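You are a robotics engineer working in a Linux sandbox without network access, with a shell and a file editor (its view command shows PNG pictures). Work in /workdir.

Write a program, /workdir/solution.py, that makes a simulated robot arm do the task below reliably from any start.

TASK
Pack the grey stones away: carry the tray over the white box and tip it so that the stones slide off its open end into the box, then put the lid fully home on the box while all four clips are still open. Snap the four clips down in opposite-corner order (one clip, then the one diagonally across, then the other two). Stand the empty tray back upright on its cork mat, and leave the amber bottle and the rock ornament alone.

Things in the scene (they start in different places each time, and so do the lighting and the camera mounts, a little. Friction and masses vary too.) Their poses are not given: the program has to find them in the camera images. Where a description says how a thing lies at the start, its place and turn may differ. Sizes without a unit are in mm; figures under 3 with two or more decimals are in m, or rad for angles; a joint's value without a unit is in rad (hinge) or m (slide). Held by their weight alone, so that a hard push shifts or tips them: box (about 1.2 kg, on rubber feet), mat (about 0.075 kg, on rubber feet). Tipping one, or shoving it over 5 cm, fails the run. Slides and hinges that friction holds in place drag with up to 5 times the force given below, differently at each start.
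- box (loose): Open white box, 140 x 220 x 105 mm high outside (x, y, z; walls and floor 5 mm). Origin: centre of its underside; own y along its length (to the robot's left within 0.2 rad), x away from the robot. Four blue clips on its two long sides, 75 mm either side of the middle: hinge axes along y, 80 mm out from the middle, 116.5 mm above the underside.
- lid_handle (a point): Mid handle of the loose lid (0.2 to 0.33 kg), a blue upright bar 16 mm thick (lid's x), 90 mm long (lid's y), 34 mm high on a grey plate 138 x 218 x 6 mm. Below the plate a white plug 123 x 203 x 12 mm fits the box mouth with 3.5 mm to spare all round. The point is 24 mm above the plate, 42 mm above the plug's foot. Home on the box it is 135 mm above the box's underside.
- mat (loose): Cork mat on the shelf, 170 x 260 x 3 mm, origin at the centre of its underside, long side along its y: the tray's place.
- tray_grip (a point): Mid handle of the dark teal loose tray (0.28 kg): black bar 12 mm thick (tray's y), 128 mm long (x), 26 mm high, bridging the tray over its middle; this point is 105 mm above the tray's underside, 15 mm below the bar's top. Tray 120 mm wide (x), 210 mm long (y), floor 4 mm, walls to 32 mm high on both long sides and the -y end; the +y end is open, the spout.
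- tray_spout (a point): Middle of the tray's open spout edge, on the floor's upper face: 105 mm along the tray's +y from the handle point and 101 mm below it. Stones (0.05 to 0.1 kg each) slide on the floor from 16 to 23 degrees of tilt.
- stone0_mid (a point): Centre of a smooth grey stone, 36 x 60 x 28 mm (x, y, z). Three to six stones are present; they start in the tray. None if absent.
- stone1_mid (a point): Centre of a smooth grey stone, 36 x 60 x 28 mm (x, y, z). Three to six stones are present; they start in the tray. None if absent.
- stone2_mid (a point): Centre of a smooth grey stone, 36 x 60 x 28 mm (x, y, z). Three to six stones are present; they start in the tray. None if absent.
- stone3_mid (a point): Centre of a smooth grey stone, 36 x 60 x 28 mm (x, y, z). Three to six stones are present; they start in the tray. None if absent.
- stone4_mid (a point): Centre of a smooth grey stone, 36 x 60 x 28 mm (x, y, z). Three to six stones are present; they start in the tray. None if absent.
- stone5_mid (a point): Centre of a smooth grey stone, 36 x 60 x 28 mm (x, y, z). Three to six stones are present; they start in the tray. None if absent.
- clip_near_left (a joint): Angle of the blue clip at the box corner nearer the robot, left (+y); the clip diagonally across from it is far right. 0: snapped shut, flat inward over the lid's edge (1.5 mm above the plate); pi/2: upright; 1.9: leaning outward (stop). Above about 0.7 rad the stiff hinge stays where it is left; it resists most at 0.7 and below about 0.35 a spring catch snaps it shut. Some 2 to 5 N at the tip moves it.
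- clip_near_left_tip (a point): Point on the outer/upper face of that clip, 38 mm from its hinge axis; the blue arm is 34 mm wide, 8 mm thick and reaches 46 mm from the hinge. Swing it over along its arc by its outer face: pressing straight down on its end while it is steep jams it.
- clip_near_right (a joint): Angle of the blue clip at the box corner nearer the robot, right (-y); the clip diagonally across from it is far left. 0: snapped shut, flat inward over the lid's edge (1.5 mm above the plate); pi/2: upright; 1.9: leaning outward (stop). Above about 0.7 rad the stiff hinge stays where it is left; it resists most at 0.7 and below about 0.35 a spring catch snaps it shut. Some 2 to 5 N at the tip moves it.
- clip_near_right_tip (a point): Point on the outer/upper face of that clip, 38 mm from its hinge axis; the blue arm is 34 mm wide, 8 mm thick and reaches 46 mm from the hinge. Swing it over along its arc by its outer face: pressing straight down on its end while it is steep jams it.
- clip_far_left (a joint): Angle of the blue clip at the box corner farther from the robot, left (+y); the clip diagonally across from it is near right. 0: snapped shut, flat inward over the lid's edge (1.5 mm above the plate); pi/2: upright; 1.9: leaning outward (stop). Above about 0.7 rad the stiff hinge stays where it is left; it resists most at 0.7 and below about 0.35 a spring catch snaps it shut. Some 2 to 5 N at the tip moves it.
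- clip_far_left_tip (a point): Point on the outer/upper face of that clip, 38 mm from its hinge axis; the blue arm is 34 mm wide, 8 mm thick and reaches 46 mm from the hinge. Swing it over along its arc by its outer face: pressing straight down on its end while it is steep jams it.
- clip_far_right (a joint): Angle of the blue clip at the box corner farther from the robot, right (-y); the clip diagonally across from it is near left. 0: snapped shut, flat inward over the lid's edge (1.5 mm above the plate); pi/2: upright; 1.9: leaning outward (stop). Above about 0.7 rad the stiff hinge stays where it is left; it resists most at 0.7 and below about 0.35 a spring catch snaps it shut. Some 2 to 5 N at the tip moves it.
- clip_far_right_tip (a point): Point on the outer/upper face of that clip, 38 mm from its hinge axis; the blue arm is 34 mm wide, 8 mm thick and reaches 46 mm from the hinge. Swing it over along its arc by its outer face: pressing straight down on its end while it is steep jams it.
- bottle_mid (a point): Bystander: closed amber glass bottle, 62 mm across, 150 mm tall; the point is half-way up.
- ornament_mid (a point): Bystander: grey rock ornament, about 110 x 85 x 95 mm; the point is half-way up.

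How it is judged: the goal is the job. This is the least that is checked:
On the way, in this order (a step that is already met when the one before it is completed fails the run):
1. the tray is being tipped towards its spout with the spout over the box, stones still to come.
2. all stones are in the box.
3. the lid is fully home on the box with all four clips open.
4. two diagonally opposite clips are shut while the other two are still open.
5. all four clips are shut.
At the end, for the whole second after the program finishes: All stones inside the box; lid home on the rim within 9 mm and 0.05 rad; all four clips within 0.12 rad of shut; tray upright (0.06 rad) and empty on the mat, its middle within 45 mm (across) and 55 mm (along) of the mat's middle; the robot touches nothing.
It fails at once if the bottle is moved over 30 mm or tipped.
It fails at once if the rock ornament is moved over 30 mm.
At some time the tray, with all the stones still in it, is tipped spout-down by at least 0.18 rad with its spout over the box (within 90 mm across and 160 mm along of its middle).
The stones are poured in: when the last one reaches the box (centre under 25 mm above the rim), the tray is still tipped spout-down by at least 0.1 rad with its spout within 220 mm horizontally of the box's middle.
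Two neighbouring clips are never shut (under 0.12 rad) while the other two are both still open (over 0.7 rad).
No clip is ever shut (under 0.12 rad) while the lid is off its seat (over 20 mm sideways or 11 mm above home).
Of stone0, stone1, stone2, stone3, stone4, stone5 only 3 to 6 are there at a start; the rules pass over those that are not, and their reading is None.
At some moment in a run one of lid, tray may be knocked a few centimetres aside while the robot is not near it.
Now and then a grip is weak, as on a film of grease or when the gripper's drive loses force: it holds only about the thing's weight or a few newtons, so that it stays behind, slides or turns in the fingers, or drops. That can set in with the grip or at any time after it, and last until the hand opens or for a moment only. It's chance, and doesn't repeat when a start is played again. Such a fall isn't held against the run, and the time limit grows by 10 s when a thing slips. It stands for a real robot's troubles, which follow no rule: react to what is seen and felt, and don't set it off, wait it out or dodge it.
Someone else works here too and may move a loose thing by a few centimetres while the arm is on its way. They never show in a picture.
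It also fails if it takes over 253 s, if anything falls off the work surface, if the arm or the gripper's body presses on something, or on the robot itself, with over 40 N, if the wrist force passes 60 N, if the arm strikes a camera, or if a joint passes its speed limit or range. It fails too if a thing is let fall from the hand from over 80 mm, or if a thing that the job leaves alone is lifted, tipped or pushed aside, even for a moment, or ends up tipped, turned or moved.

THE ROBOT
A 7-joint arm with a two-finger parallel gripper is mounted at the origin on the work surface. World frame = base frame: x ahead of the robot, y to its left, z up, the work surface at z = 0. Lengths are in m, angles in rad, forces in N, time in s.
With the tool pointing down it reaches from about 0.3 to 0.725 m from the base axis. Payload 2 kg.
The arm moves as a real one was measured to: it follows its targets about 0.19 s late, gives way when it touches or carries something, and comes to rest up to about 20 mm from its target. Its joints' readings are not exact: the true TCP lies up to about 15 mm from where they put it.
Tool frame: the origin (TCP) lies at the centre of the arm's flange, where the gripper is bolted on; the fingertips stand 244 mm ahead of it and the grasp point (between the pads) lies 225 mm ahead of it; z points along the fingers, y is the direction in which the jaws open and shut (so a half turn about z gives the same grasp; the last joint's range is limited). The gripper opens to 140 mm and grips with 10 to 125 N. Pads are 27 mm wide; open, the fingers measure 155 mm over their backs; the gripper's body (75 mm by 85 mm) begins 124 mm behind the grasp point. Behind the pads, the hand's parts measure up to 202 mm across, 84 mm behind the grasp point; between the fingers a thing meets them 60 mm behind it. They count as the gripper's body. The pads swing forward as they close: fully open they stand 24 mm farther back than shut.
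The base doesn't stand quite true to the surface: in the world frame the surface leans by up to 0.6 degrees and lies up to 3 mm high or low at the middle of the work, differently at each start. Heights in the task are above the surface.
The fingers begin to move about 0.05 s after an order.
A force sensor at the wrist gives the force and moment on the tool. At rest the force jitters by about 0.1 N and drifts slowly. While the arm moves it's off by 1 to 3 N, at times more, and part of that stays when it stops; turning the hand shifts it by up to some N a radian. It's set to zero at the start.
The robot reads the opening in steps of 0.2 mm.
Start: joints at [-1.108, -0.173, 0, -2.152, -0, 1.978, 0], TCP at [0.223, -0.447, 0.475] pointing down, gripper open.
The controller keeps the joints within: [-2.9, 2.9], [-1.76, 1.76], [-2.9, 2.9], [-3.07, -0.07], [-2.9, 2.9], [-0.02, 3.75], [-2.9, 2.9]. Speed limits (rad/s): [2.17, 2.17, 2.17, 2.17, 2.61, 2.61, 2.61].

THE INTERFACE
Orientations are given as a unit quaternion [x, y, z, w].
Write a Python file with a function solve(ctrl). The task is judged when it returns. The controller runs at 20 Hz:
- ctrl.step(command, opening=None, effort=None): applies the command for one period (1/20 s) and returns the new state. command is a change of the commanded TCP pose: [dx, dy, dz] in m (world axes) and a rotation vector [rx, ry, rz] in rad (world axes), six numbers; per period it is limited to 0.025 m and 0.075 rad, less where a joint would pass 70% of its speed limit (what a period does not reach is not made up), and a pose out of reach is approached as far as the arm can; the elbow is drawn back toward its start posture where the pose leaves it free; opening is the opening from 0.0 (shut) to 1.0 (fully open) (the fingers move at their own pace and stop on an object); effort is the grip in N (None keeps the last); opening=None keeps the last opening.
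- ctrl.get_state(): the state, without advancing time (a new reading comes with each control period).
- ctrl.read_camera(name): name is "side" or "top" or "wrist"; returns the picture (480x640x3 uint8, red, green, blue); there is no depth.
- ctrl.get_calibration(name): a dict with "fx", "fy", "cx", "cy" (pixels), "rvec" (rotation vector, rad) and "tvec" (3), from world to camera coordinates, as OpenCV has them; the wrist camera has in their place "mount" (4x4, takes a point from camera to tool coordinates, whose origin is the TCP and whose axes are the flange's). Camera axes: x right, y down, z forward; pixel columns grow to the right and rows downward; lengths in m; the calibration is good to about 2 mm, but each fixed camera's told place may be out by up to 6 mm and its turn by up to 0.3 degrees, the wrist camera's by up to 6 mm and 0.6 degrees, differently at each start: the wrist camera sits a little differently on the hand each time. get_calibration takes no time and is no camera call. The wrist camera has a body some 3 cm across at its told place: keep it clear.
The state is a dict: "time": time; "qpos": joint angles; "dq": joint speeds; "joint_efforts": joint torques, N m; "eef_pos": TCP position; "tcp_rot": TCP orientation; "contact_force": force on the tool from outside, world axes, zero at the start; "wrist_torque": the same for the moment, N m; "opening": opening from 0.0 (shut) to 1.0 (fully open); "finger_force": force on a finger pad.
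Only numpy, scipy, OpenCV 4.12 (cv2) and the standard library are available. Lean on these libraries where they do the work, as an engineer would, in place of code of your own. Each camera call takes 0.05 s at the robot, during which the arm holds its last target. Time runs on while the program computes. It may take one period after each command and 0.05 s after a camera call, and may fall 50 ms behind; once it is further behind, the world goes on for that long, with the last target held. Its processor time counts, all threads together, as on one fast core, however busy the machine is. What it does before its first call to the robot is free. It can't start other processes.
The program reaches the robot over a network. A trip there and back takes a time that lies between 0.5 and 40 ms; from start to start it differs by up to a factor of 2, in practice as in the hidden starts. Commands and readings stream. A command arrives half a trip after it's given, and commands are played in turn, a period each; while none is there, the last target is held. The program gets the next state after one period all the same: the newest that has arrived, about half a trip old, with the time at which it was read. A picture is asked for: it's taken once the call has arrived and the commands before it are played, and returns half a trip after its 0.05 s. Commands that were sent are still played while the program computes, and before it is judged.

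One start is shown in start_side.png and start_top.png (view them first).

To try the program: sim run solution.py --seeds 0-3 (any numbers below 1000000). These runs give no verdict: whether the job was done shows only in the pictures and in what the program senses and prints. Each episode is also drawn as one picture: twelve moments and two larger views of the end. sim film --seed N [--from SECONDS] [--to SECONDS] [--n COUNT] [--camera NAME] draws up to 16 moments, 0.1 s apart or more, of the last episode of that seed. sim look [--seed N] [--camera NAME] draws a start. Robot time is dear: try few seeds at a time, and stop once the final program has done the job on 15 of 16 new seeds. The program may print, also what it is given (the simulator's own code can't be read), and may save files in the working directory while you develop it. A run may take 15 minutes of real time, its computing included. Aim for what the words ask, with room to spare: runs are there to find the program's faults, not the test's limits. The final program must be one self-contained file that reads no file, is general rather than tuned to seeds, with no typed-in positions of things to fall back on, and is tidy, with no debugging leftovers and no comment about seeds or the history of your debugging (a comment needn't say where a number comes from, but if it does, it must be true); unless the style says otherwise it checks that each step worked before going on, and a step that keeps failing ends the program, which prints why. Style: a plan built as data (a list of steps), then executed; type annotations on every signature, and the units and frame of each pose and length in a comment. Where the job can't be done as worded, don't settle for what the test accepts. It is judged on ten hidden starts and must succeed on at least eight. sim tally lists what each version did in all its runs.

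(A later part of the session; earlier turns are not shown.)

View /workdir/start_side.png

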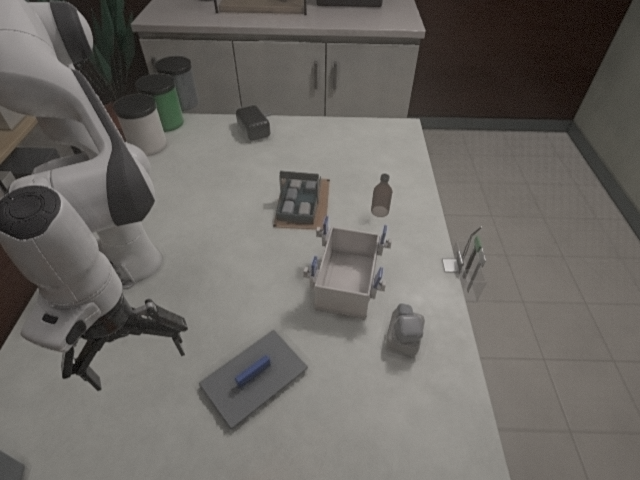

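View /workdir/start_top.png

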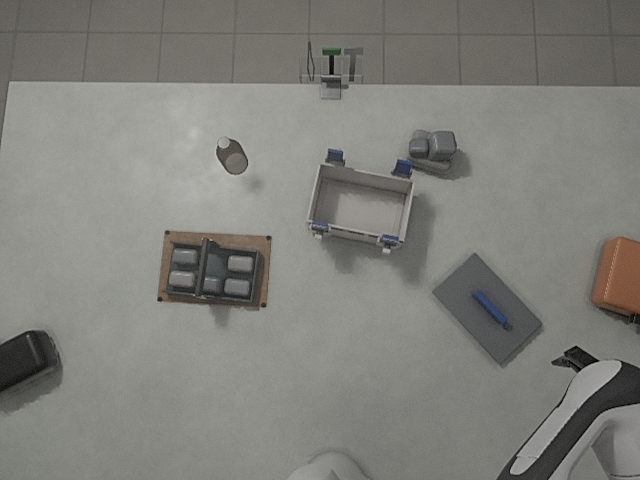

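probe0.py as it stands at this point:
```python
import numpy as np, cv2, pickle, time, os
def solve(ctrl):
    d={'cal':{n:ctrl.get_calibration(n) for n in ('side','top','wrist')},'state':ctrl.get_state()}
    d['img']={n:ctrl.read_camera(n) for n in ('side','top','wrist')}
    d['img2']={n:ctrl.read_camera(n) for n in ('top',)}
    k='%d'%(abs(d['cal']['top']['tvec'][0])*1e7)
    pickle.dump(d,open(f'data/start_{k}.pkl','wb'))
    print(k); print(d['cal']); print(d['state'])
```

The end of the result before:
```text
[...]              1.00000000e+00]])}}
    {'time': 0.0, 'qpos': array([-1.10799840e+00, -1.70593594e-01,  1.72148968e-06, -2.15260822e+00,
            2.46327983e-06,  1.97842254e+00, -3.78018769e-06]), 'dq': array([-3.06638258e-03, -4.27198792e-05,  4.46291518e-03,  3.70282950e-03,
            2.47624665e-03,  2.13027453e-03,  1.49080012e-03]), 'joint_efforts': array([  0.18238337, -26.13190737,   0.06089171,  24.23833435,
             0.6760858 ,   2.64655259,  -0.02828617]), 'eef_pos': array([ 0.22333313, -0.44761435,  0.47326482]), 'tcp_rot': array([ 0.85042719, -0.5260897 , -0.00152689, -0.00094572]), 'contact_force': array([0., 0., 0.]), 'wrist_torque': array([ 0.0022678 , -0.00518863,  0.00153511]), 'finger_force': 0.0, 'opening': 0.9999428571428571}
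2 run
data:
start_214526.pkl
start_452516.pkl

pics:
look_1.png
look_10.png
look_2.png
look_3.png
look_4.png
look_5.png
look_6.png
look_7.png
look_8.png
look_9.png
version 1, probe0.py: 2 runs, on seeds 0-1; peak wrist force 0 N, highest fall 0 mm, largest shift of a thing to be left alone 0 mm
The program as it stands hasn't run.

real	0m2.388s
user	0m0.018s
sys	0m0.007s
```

```bash
cd /workdir; cat > probe1.py <<'E'
import numpy as np, cv2, pickle
from scipy.spatial.transform import Rotation as Ro
def solve(ctrl):
    cal={n:ctrl.get_calibration(n) for n in ('side','top','wrist')}
    def bp(u,v,z):
        c=cal['top'];R=cv2.Rodrigues(c['rvec'])[0];o=-R.T@c['tvec'];d=R.T@np.array([(u-c['cx'])/c['fx'],(v-c['cy'])/c['fy'],1]);return o+d*(z-o[2])/d[2]
    s=ctrl.get_state(); P=[s['eef_pos'].copy(),Ro.from_quat(s['tcp_rot'])]
    log=[];shots=[]
    def step(p,R,**k):
        s=ctrl.step(np.r_[p-P[0],(R*P[1].inv()).as_rotvec()],**k);P[0]=p;P[1]=R;log.append((p,R.as_quat(),s));return s
    def move(p,yaw,T,hold=20):
        R=Ro.from_euler('z',yaw)*Ro.from_euler('x',np.pi);p0,R0=P;rv=(R*R0.inv()).as_rotvec();n=int(T*20)
        for i in range(1,n+1):
            t=i/n;a=t**3*(10-15*t+6*t*t);step(p0+a*(np.array(p)-p0),Ro.from_rotvec(a*rv)*R0)
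        for i in range(hold): s=step(*P)
        print('err',np.round((s['eef_pos']-P[0])*1e3,1),np.round((Ro.from_quat(s['tcp_rot'])*P[1].inv()).as_rotvec(),4),np.round(s['contact_force'],2))
    def shot(names=('wrist',)):
        s=ctrl.get_state();shots.append((s,{n:ctrl.read_camera(n) for n in names}))
    A=('wrist','top','side');shot(A)
    tray=bp(420,256,0);box=bp(298,215,.105);lid=bp(168,218,.018);print(tray,box,lid)
    move([tray[0],tray[1],.45],.15,2.5);shot(A)
    move([tray[0],tray[1],.38],.15,1.);shot()
    move([box[0],box[1],.48],-.15,2);shot(A)
    move([box[0],box[1],.42],-.15,1);shot(A)
    for i in range(30): step(*P,opening=0.,effort=40)
    shot(A)
    for i in range(30): step(*P,opening=1.)
    move([box[0],box[1],.45],1.4,2.5);shot(A)
    move([lid[0],lid[1],.42],.55,2);shot(A)
    move([lid[0],lid[1],.32],.55,1.2);shot(A)
    pickle.dump(dict(cal=cal,log=log,shots=shots),open('data/p1.pkl','wb'))
E
time sim run probe1.py --seeds 0; python3 -c "
import pickle,cv2,numpy as np
d=pickle.load(open('data/p1.pkl','rb'))
im=[s[1]['wrist'] for s in d['shots']]
cv2.imwrite('m.png',np.vstack([np.hstack(im[0:3]),np.hstack(im[3:6]),np.hstack(im[6:9])])[...,::-1])"; python3 -c "import matplotlib; print('mpl')"
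```

View /workdir/m.png

```text
seed 0: ran (24.91 s)
  peaks (forces smoothed over 0.04 s; joint_speed as a share of its limit): {'wrist_N': 1.11, 'joint_speed': 0.47}
  printed:
    [ 0.51774973 -0.22910082  0.        ] [0.60014343 0.05277746 0.105     ] [0.62237064 0.36505399 0.018     ]
    err [-4.9  3.4 -3.4] [ 0.0144 -0.0045 -0.0223] [-2.69 -1.21 -0.39]
    err [ 1.   0.5 -2. ] [ 0.0197  0.0072 -0.0205] [-3.   -1.22 -0.22]
    err [-4.  -1.3 -4.4] [ 0.0137 -0.0167  0.0175] [-2.68 -0.64  0.14]
    err [ 1.2 -1.  -1.8] [0.0069 0.0131 0.0155] [-2.22 -0.72  0.09]
    err [ 2.   2.1 -9.9] [ 0.0033 -0.0067 -0.018 ] [-2.59 -4.44 -0.23]
    err [-2.3 -3.  -3.8] [ 0.0167 -0.0069  0.0209] [-3.14 -2.32 -0.19]
    err [ 1.5 -0.6 -2.7] [-0.0036  0.01    0.02  ] [-3.2  -2.23 -0.02]
seed 0 drawn, picture: /workdir/pics/film_3_0.png
1 run

real	0m25.159s
user	0m0.026s
sys	0m0.007s
Traceback (most recent call last):
  File "<string>", line 1, in <module>
    import matplotlib; print('mpl')
    ^^^^^^^^^^^^^^^^^
ModuleNotFoundError: No module named 'matplotlib'
```

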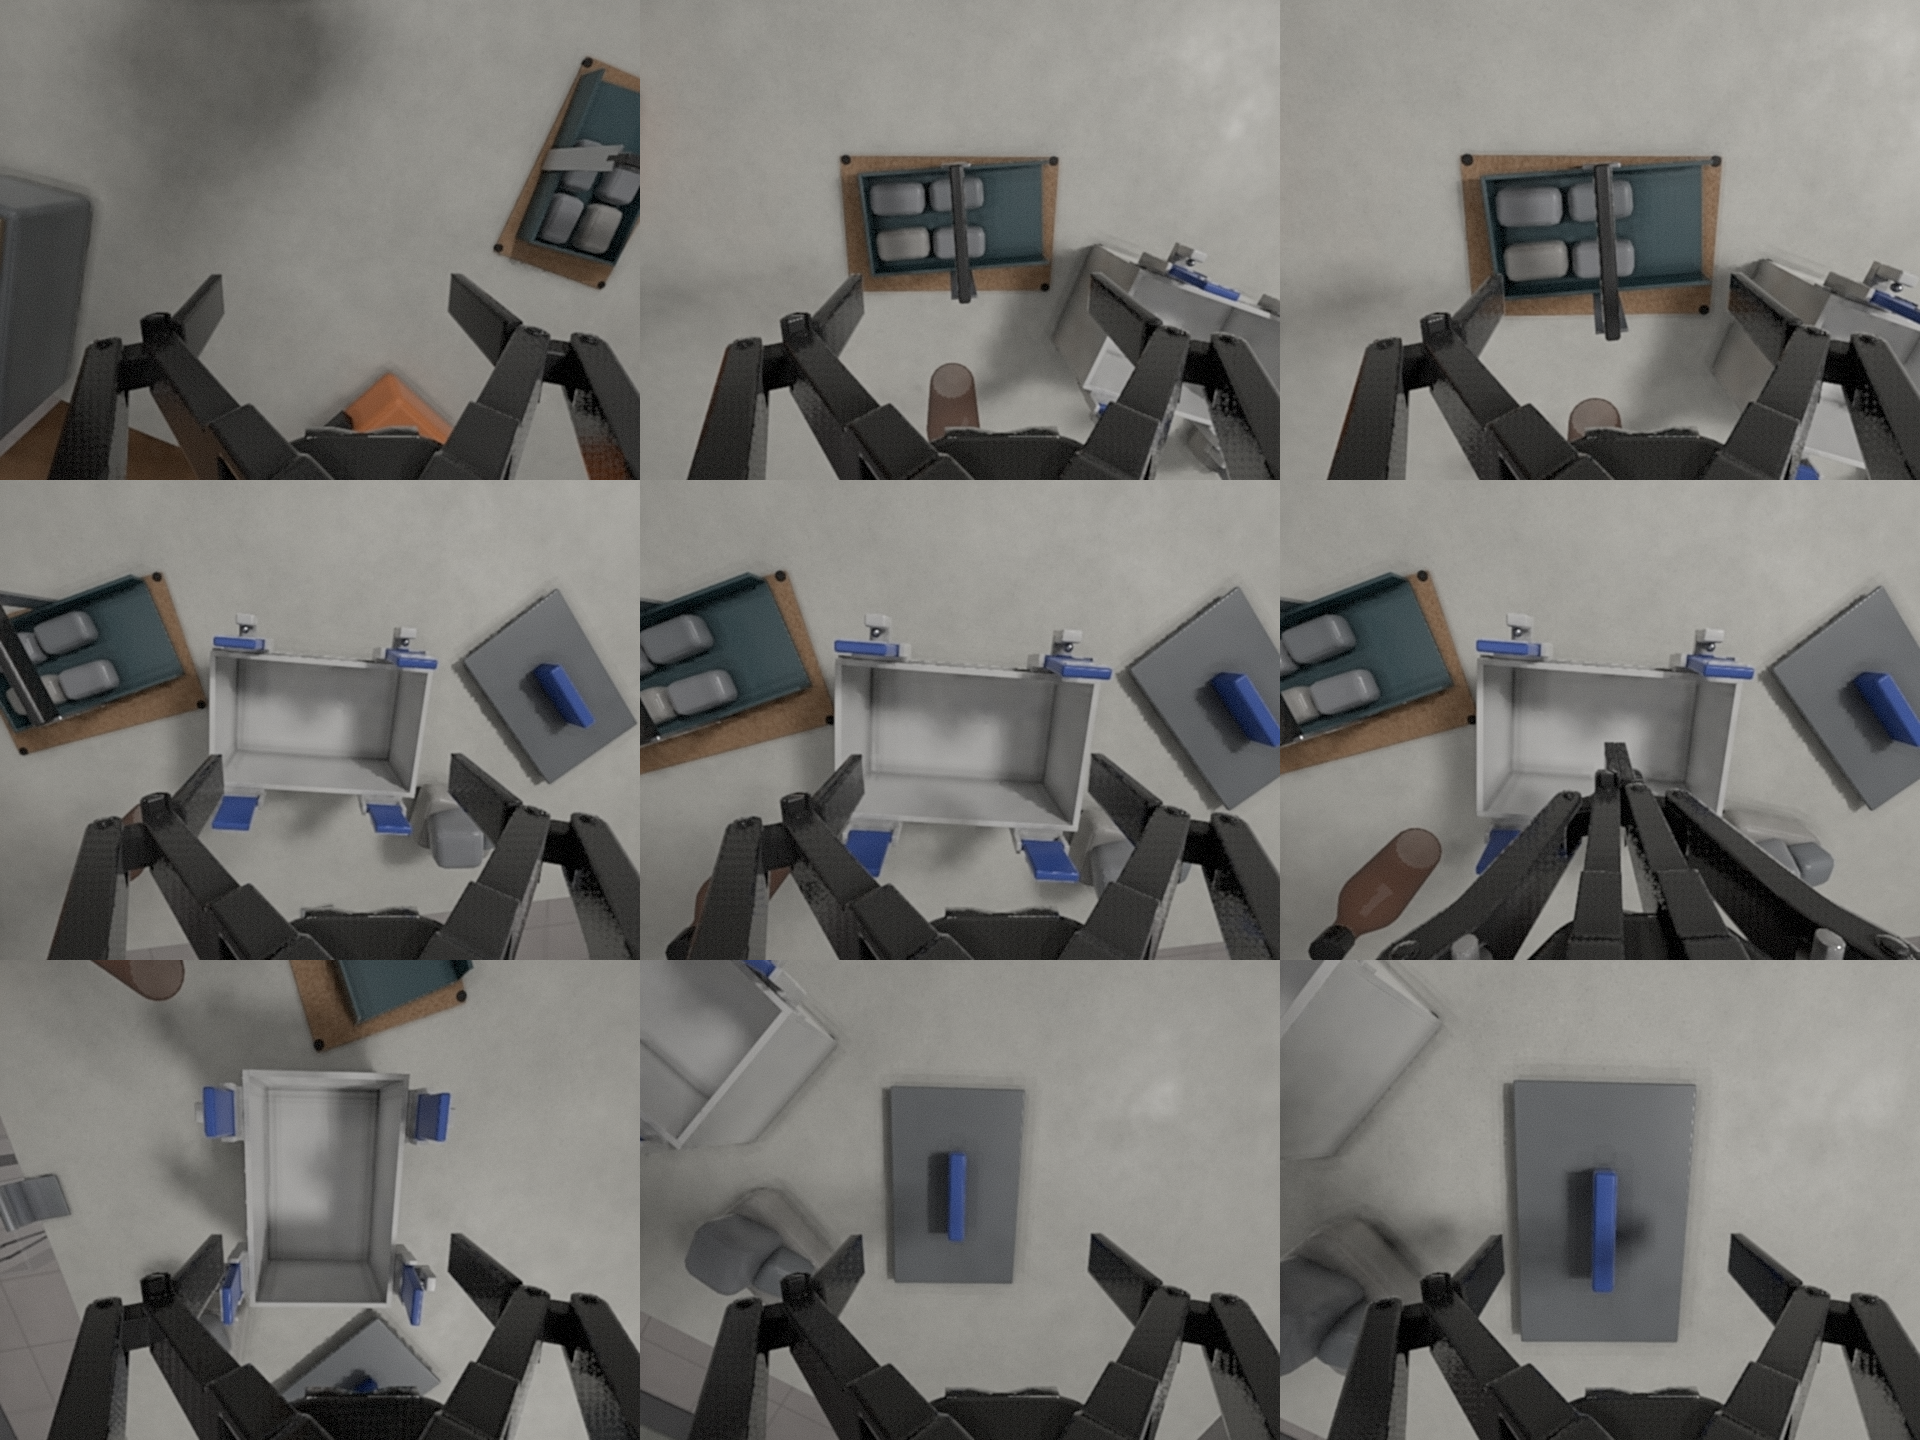

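```bash
cd /workdir; cat > a1.py <<'E'
import pickle,cv2,numpy as np
from scipy.spatial.transform import Rotation as Ro
np.set_printoptions(precision=4,suppress=True,linewidth=200)
d=pickle.load(open('data/p1.pkl','rb'))
S=d['shots']
def z(im,x,y,w,h,k): return cv2.resize(im[y:y+h,x:x+w],None,fx=k,fy=k,interpolation=cv2.INTER_CUBIC)
a=z(S[4][1]['wrist'],170,120,320,290,3);b=z(S[2][1]['wrist'],170,100,320,290,3)
c=z(S[0][1]['side'],260,200,160,145,6);e=z(S[0][1]['top'],220,140,160,145,6)
cv2.imwrite('m.png',np.vstack([np.hstack([a,b]),np.hstack([c,e])])[...,::-1])
L=d['log']
for i in list(range(100,215,3)):
    p,q,s=L[i];pd,qd,_=L[i-4]
    print(i,round(s['time'],2),p,(s['eef_pos']-pd)*1e3,(Ro.from_quat(s['tcp_rot'])*Ro.from_quat(qd).inv()).as_rotvec(),s['contact_force'].round(2),s['wrist_torque'].round(3))
print([round(l[2]['opening'],2) for l in L[208:270]])
print([round(l[2]['finger_force'],1) for l in L[208:270]])
for n in('side','top'):
    c=d['cal'][n];R=cv2.Rodrigues(c['rvec'])[0];print(n,-R.T@c['tvec'])
E
python3 a1.py
```

View /workdir/m.png

```text
100 5.38 [ 0.5177 -0.2291  0.38  ] [ 0.9777  0.5009 -1.9202] [ 0.0211  0.0067 -0.0204] [-2.92 -1.12  0.04] [-0.168  0.072  0.038]
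103 5.53 [ 0.5177 -0.2291  0.38  ] [ 0.9827  0.4832 -1.9313] [ 0.0206  0.0068 -0.0205] [-2.99 -1.36 -0.18] [-0.177  0.067  0.035]
106 5.68 [ 0.5177 -0.2291  0.38  ] [ 0.983   0.4848 -1.963 ] [ 0.0202  0.0071 -0.0205] [-2.94 -1.27  0.06] [-0.171  0.068  0.038]
109 5.83 [ 0.5177 -0.2291  0.38  ] [ 0.997   0.4911 -1.9761] [ 0.0197  0.0072 -0.0205] [-3.   -1.22 -0.22] [-0.165  0.07   0.033]
112 6.04 [ 0.5181 -0.228   0.3804] [ 1.009   0.5071 -1.9975] [ 0.0192  0.0075 -0.0206] [-2.91 -1.32 -0.07] [-0.173  0.064  0.032]
115 6.19 [ 0.5199 -0.2216  0.3827] [ 1.1196  0.6528 -2.133 ] [ 0.019   0.0076 -0.0193] [-3.   -1.64 -0.29] [-0.199  0.064  0.029]
118 6.34 [ 0.5243 -0.2069  0.3879] [ 1.3934 -0.1171 -3.6113] [ 0.0189  0.0077 -0.0083] [-3.11 -1.69 -0.14] [-0.225  0.084  0.022]
121 6.49 [ 0.5312 -0.1831  0.3963] [ 1.9501 -2.2019 -6.8911] [0.0181 0.0064 0.0089] [-3.66 -2.09 -0.85] [-0.271  0.107  0.037]
124 6.64 [ 0.5404 -0.1515  0.4075] [ 2.9576 -3.5392 -9.0815] [ 0.0143 -0.0014  0.0136] [-2.98 -2.43 -0.34] [-0.276  0.12   0.044]
127 6.79 [ 0.5513 -0.1144  0.4207] [  3.4502  -2.0358 -10.044 ] [ 0.0115 -0.0106  0.0163] [-3.2  -2.23 -0.72] [-0.222  0.113  0.04 ]
130 6.94 [ 0.5628 -0.075   0.4347] [ 2.9406  0.5512 -9.4863] [ 0.0117 -0.0133  0.0189] [-3.   -1.43 -0.  ] [-0.183  0.099  0.034]
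133 7.09 [ 0.574  -0.0367  0.4483] [ 1.8356  2.341  -8.2415] [ 0.0131 -0.0152  0.0209] [-3.31 -0.61  0.34] [-0.128  0.098  0.03 ]
136 7.24 [ 0.5839 -0.0029  0.4602] [-0.4919  3.1883 -6.8151] [ 0.0154 -0.0172  0.0222] [-2.02 -0.38 -1.1 ] [-0.106  0.053  0.028]
139 7.39 [0.5916 0.0236 0.4696] [-4.8353  3.3225 -3.8673] [ 0.0172 -0.02    0.0228] [-2.85 -0.06  1.03] [-0.061  0.092  0.024]
142 7.54 [0.5968 0.0414 0.4759] [-7.8686  2.679  -1.6071] [ 0.0168 -0.022   0.0235] [-2.45  0.51 -0.05] [-0.035  0.1    0.029]
145 7.69 [0.5994 0.0504 0.4791] [-8.3002  1.3347 -1.7645] [ 0.017  -0.0216  0.0234] [-2.6   0.21  0.3 ] [-0.03   0.076  0.025]
148 7.84 [0.6001 0.0527 0.48  ] [-7.1134  0.2621 -3.0666] [ 0.018  -0.0197  0.0228] [-2.17 -0.18  0.31] [-0.05   0.072  0.019]
151 7.99 [0.6001 0.0528 0.48  ] [-5.5887  0.0415 -4.0623] [ 0.0193 -0.0179  0.0218] [-2.63 -0.7  -0.14] [-0.084  0.078  0.023]
154 8.14 [0.6001 0.0528 0.48  ] [-4.5437 -0.5183 -4.3867] [ 0.0191 -0.0168  0.0201] [-2.5  -0.61  0.1 ] [-0.107  0.08   0.025]
157 8.29 [0.6001 0.0528 0.48  ] [-4.2143 -1.4451 -4.4352] [ 0.018  -0.0164  0.0183] [-2.52 -0.71 -0.02] [-0.127  0.087  0.025]
160 8.44 [0.6001 0.0528 0.48  ] [-4.135  -1.5291 -4.3377] [ 0.0168 -0.0165  0.0179] [-2.84 -0.67  0.14] [-0.118  0.086  0.02 ]
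163 8.59 [0.6001 0.0528 0.48  ] [-4.0947 -1.3374 -4.3365] [ 0.0157 -0.0166  0.0179] [-2.61 -0.66  0.02] [-0.107  0.089  0.024]
166 8.74 [0.6001 0.0528 0.48  ] [-4.0536 -1.2593 -4.3795] [ 0.0147 -0.0166  0.0178] [-2.66 -0.78  0.16] [-0.107  0.093  0.027]
169 8.89 [0.6001 0.0528 0.48  ] [-4.012  -1.2951 -4.411 ] [ 0.0137 -0.0167  0.0175] [-2.68 -0.64  0.14] [-0.095  0.09   0.023]
172 9.21 [0.6001 0.0528 0.4784] [-3.9674 -1.2244 -4.4481] [ 0.0125 -0.0167  0.0173] [-2.91 -0.9   0.  ] [-0.102  0.096  0.028]
175 9.36 [0.6001 0.0528 0.4702] [-3.8729 -1.3139 -4.3148] [ 0.0119 -0.0161  0.017 ] [-2.59 -0.48  0.28] [-0.098  0.086  0.021]
178 9.51 [0.6001 0.0528 0.4556] [-3.0634 -1.2965 -2.0532] [ 0.0114 -0.0104  0.0169] [-2.52 -0.65  0.09] [-0.105  0.069  0.013]
181 9.66 [0.6001 0.0528 0.439 ] [-1.4617 -1.3036  1.0526] [0.0111 0.0027 0.0167] [-2.28 -1.4   0.93] [-0.116  0.064  0.021]
184 9.81 [0.6001 0.0528 0.4262] [ 0.1193 -1.3114  1.3516] [0.0116 0.0083 0.0164] [-2.36 -0.92  0.28] [-0.105  0.026  0.021]
187 9.96 [0.6001 0.0528 0.4205] [ 0.9348 -1.2605 -0.3647] [0.012  0.0124 0.0162] [-2.83 -0.99 -0.76] [-0.117  0.031  0.026]
190 10.11 [0.6001 0.0528 0.42  ] [ 1.1237 -1.2253 -1.6571] [0.0117 0.0149 0.016 ] [-2.48 -0.38 -0.26] [-0.086  0.021  0.027]
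193 10.26 [0.6001 0.0528 0.42  ] [ 1.0562 -1.1555 -1.7545] [0.0109 0.0146 0.016 ] [-2.53 -0.54  0.12] [-0.096  0.025  0.022]
196 10.41 [0.6001 0.0528 0.42  ] [ 1.1711 -1.0607 -1.6844] [0.0102 0.0135 0.016 ] [-2.48 -0.6   0.18] [-0.098  0.02   0.02 ]
199 10.56 [0.6001 0.0528 0.42  ] [ 1.1972 -1.0307 -1.7216] [0.0094 0.0133 0.0159] [-2.48 -0.48  0.21] [-0.09   0.024  0.022]
202 10.71 [0.6001 0.0528 0.42  ] [ 1.2159 -1.0473 -1.7557] [0.0086 0.0133 0.0157] [-2.32 -0.63  0.02] [-0.089  0.018  0.02 ]
205 10.86 [0.6001 0.0528 0.42  ] [ 1.2241 -1.0417 -1.7725] [0.0079 0.0132 0.0157] [-2.3  -0.57  0.29] [-0.085  0.018  0.021]
208 11.01 [0.6001 0.0528 0.42  ] [ 1.2346 -1.0317 -1.8025] [0.0072 0.0131 0.0156] [-2.33 -0.51  0.08] [-0.076  0.019  0.022]
211 11.32 [0.6001 0.0528 0.42  ] [ 1.2545 -0.9851 -1.8294] [0.0062 0.0129 0.0155] [-2.55 -0.54 -0.32] [-0.083  0.005  0.027]
214 11.47 [0.6001 0.0528 0.42  ] [ 1.2659 -1.0147 -1.8465] [0.0058 0.0129 0.0154] [-2.43 -0.58 -0.46] [-0.083  0.015  0.022]
[1.0, 1.0, 1.0, 0.94, 0.85, 0.77, 0.68, 0.59, 0.5, 0.41, 0.32, 0.23, 0.14, 0.05, 0.0, 0.0, 0.0, 0.0, 0.0, 0.0, 0.0, 0.0, 0.0, 0.0, 0.0, 0.0, 0.0, 0.0, 0.0, 0.0, 0.0, 0.0, 0.0, 0.06, 0.14, 0.23, 0.32, 0.41, 0.5, 0.59, 0.68, 0.77, 0.86, 0.95, 1.0, 1.0, 1.0, 1.0, 1.0, 1.0, 1.0, 1.0, 1.0, 1.0, 1.0, 1.0, 1.0, 1.0, 1.0, 1.0, 1.0, 1.0]
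[0.0, 0.0, 0.0, 0.0, 0.0, 0.0, 0.0, 0.0, 0.0, 0.0, 0.0, 0.0, 0.0, 0.0, 0.0, 0.0, 0.0, 0.0, 0.0, 0.0, 0.0, 0.0, 0.0, 0.0, 0.0, 0.0, 0.0, 0.0, 0.0, 0.0, 0.0, 0.0, 0.0, 0.0, 0.0, 0.0, 0.0, 0.0, 0.0, 0.0, 0.0, 0.0, 0.0, 0.0, 0.0, 0.0, 0.0, 0.0, 0.0, 0.0, 0.0, 0.0, 0.0, 0.0, 0.0, 0.0, 0.0, 0.0, 0.0, 0.0, 0.0, 0.0]
side [ 0.5741 -0.7918  0.9226]
top [0.3287 0.0033 1.235 ]
```

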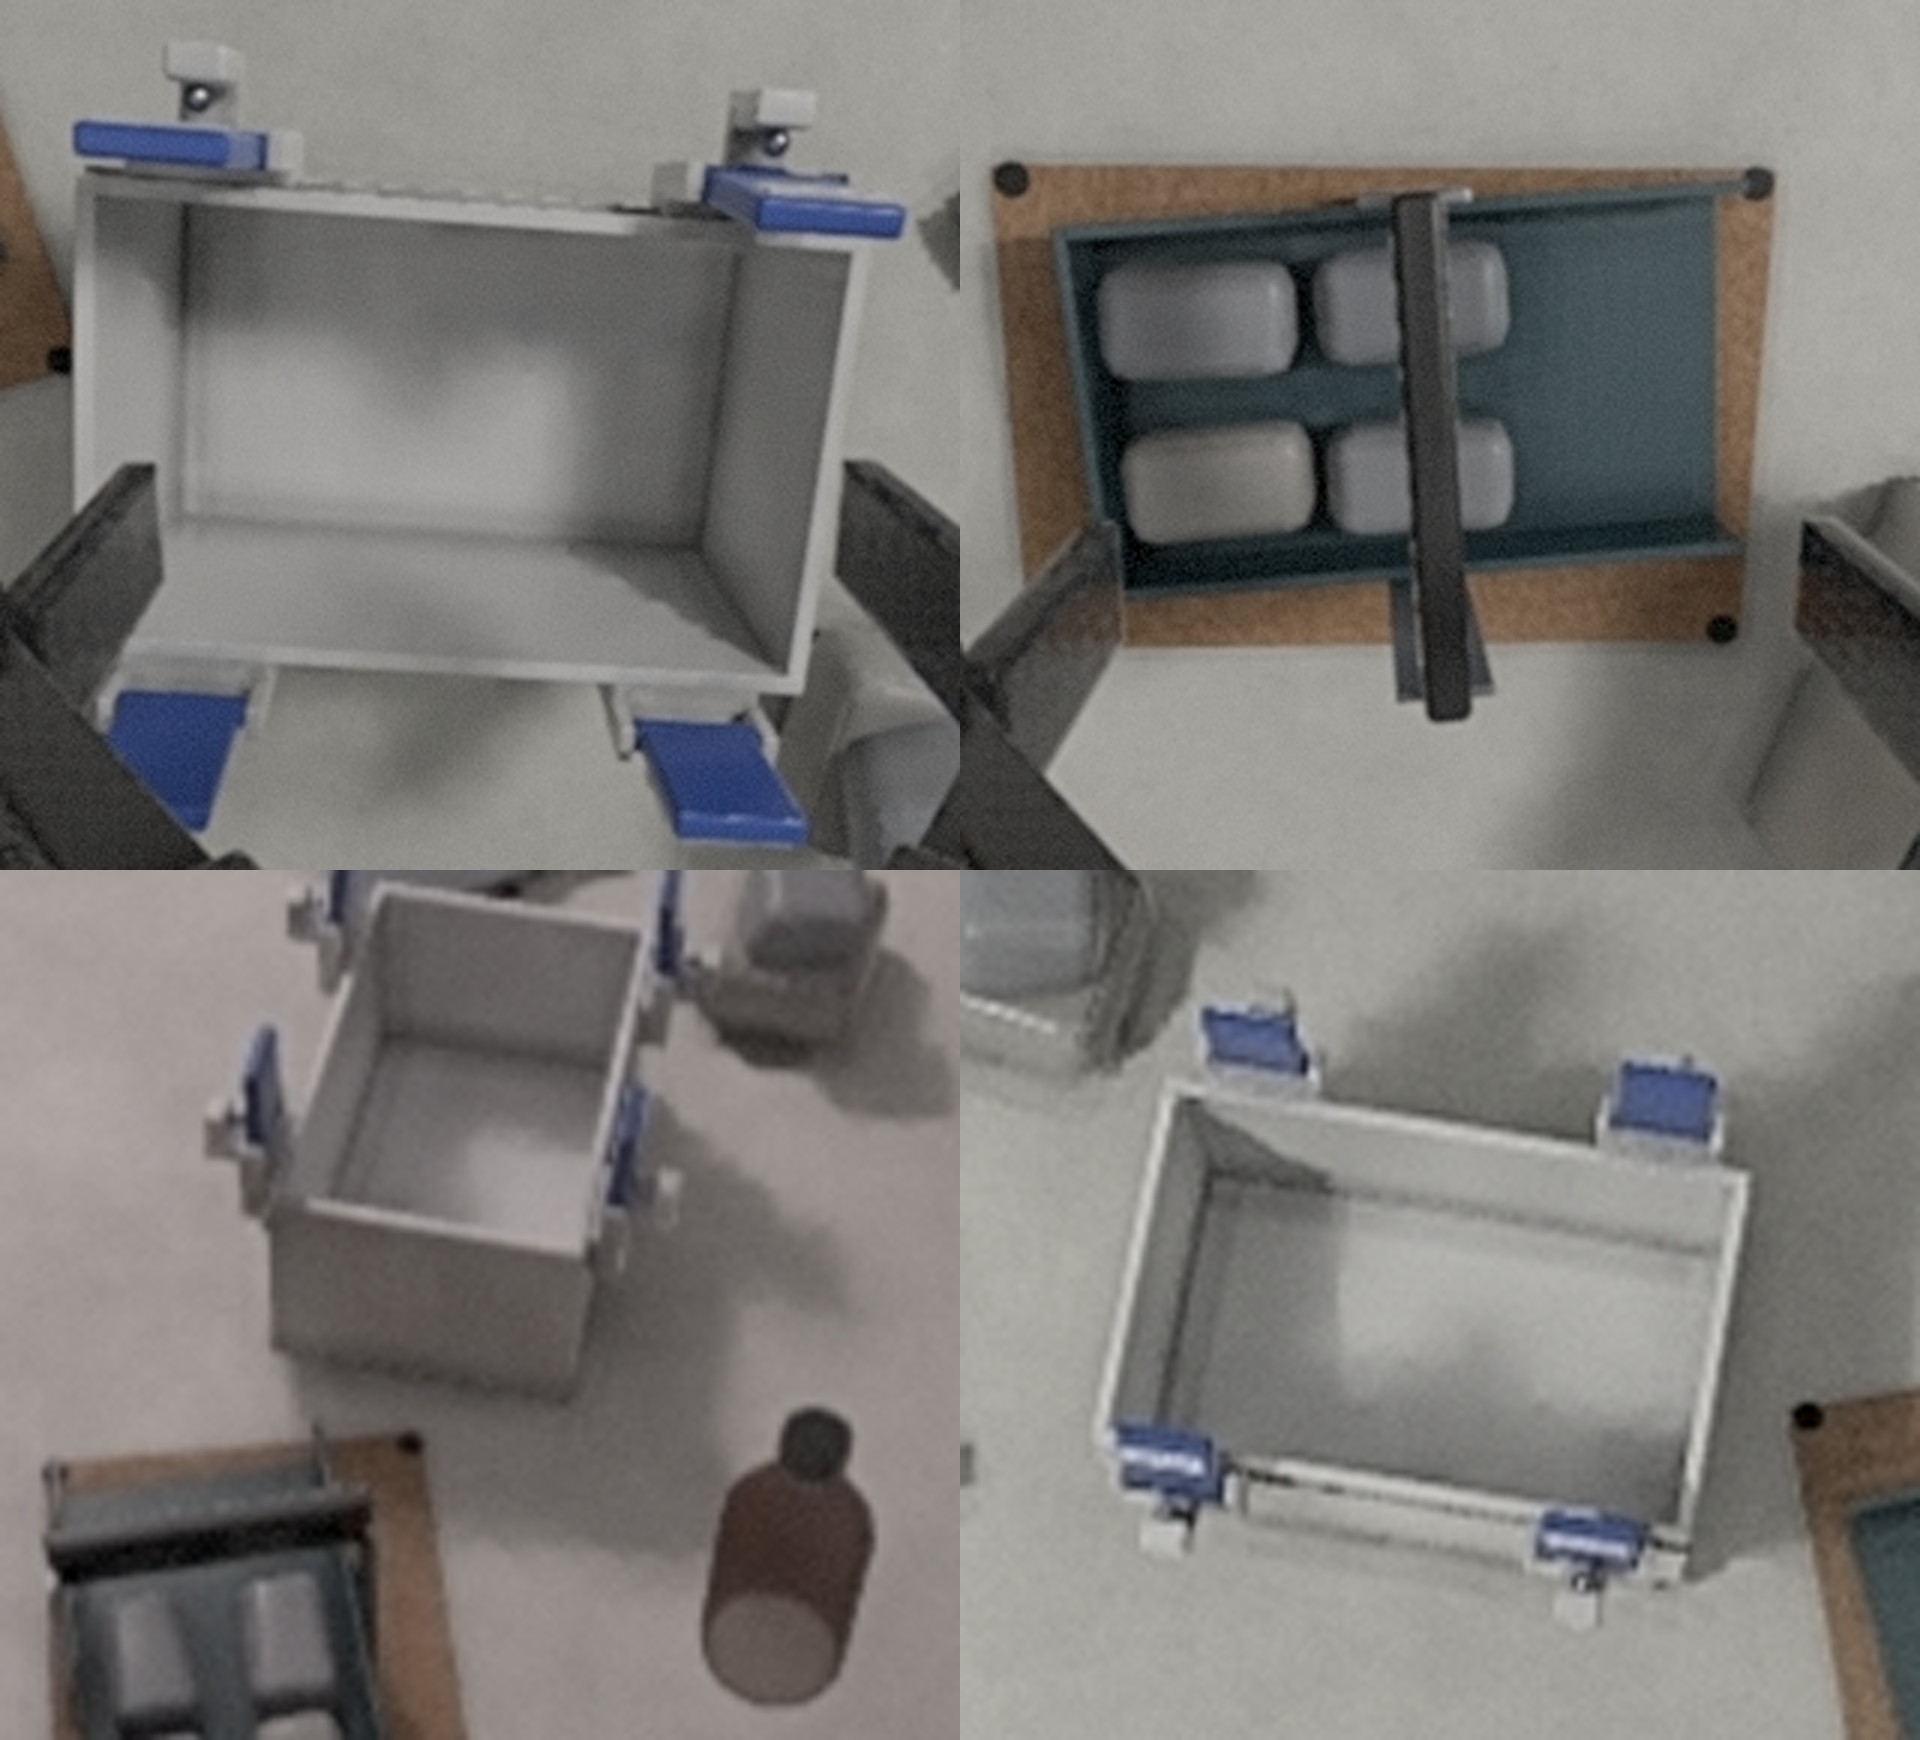

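```bash
cd /workdir; sed -i 's/; print(d\[.cal.\]); print(d\[.state.\])//' probe0.py; mv data/start_214526.pkl data/s0.pkl; mv data/start_452516.pkl data/s1.pkl
for s in 2 3 4 5 6 7 8 9 10 11 12 13; do sim run probe0.py --seeds $s >/dev/null; mv data/start_*.pkl data/s$s.pkl; done
python3 -c "
import pickle,cv2,numpy as np
D=[pickle.load(open(f'data/s{i}.pkl','rb')) for i in range(2,14)]
im=[cv2.resize(d['img']['side'][140:470,170:470],None,fx=1.6,fy=1.6) for d in D]
cv2.imwrite('m.png',np.vstack([np.hstack(im[i:i+4]) for i in (0,4,8)])[...,::-1])"
```

View /workdir/m.png

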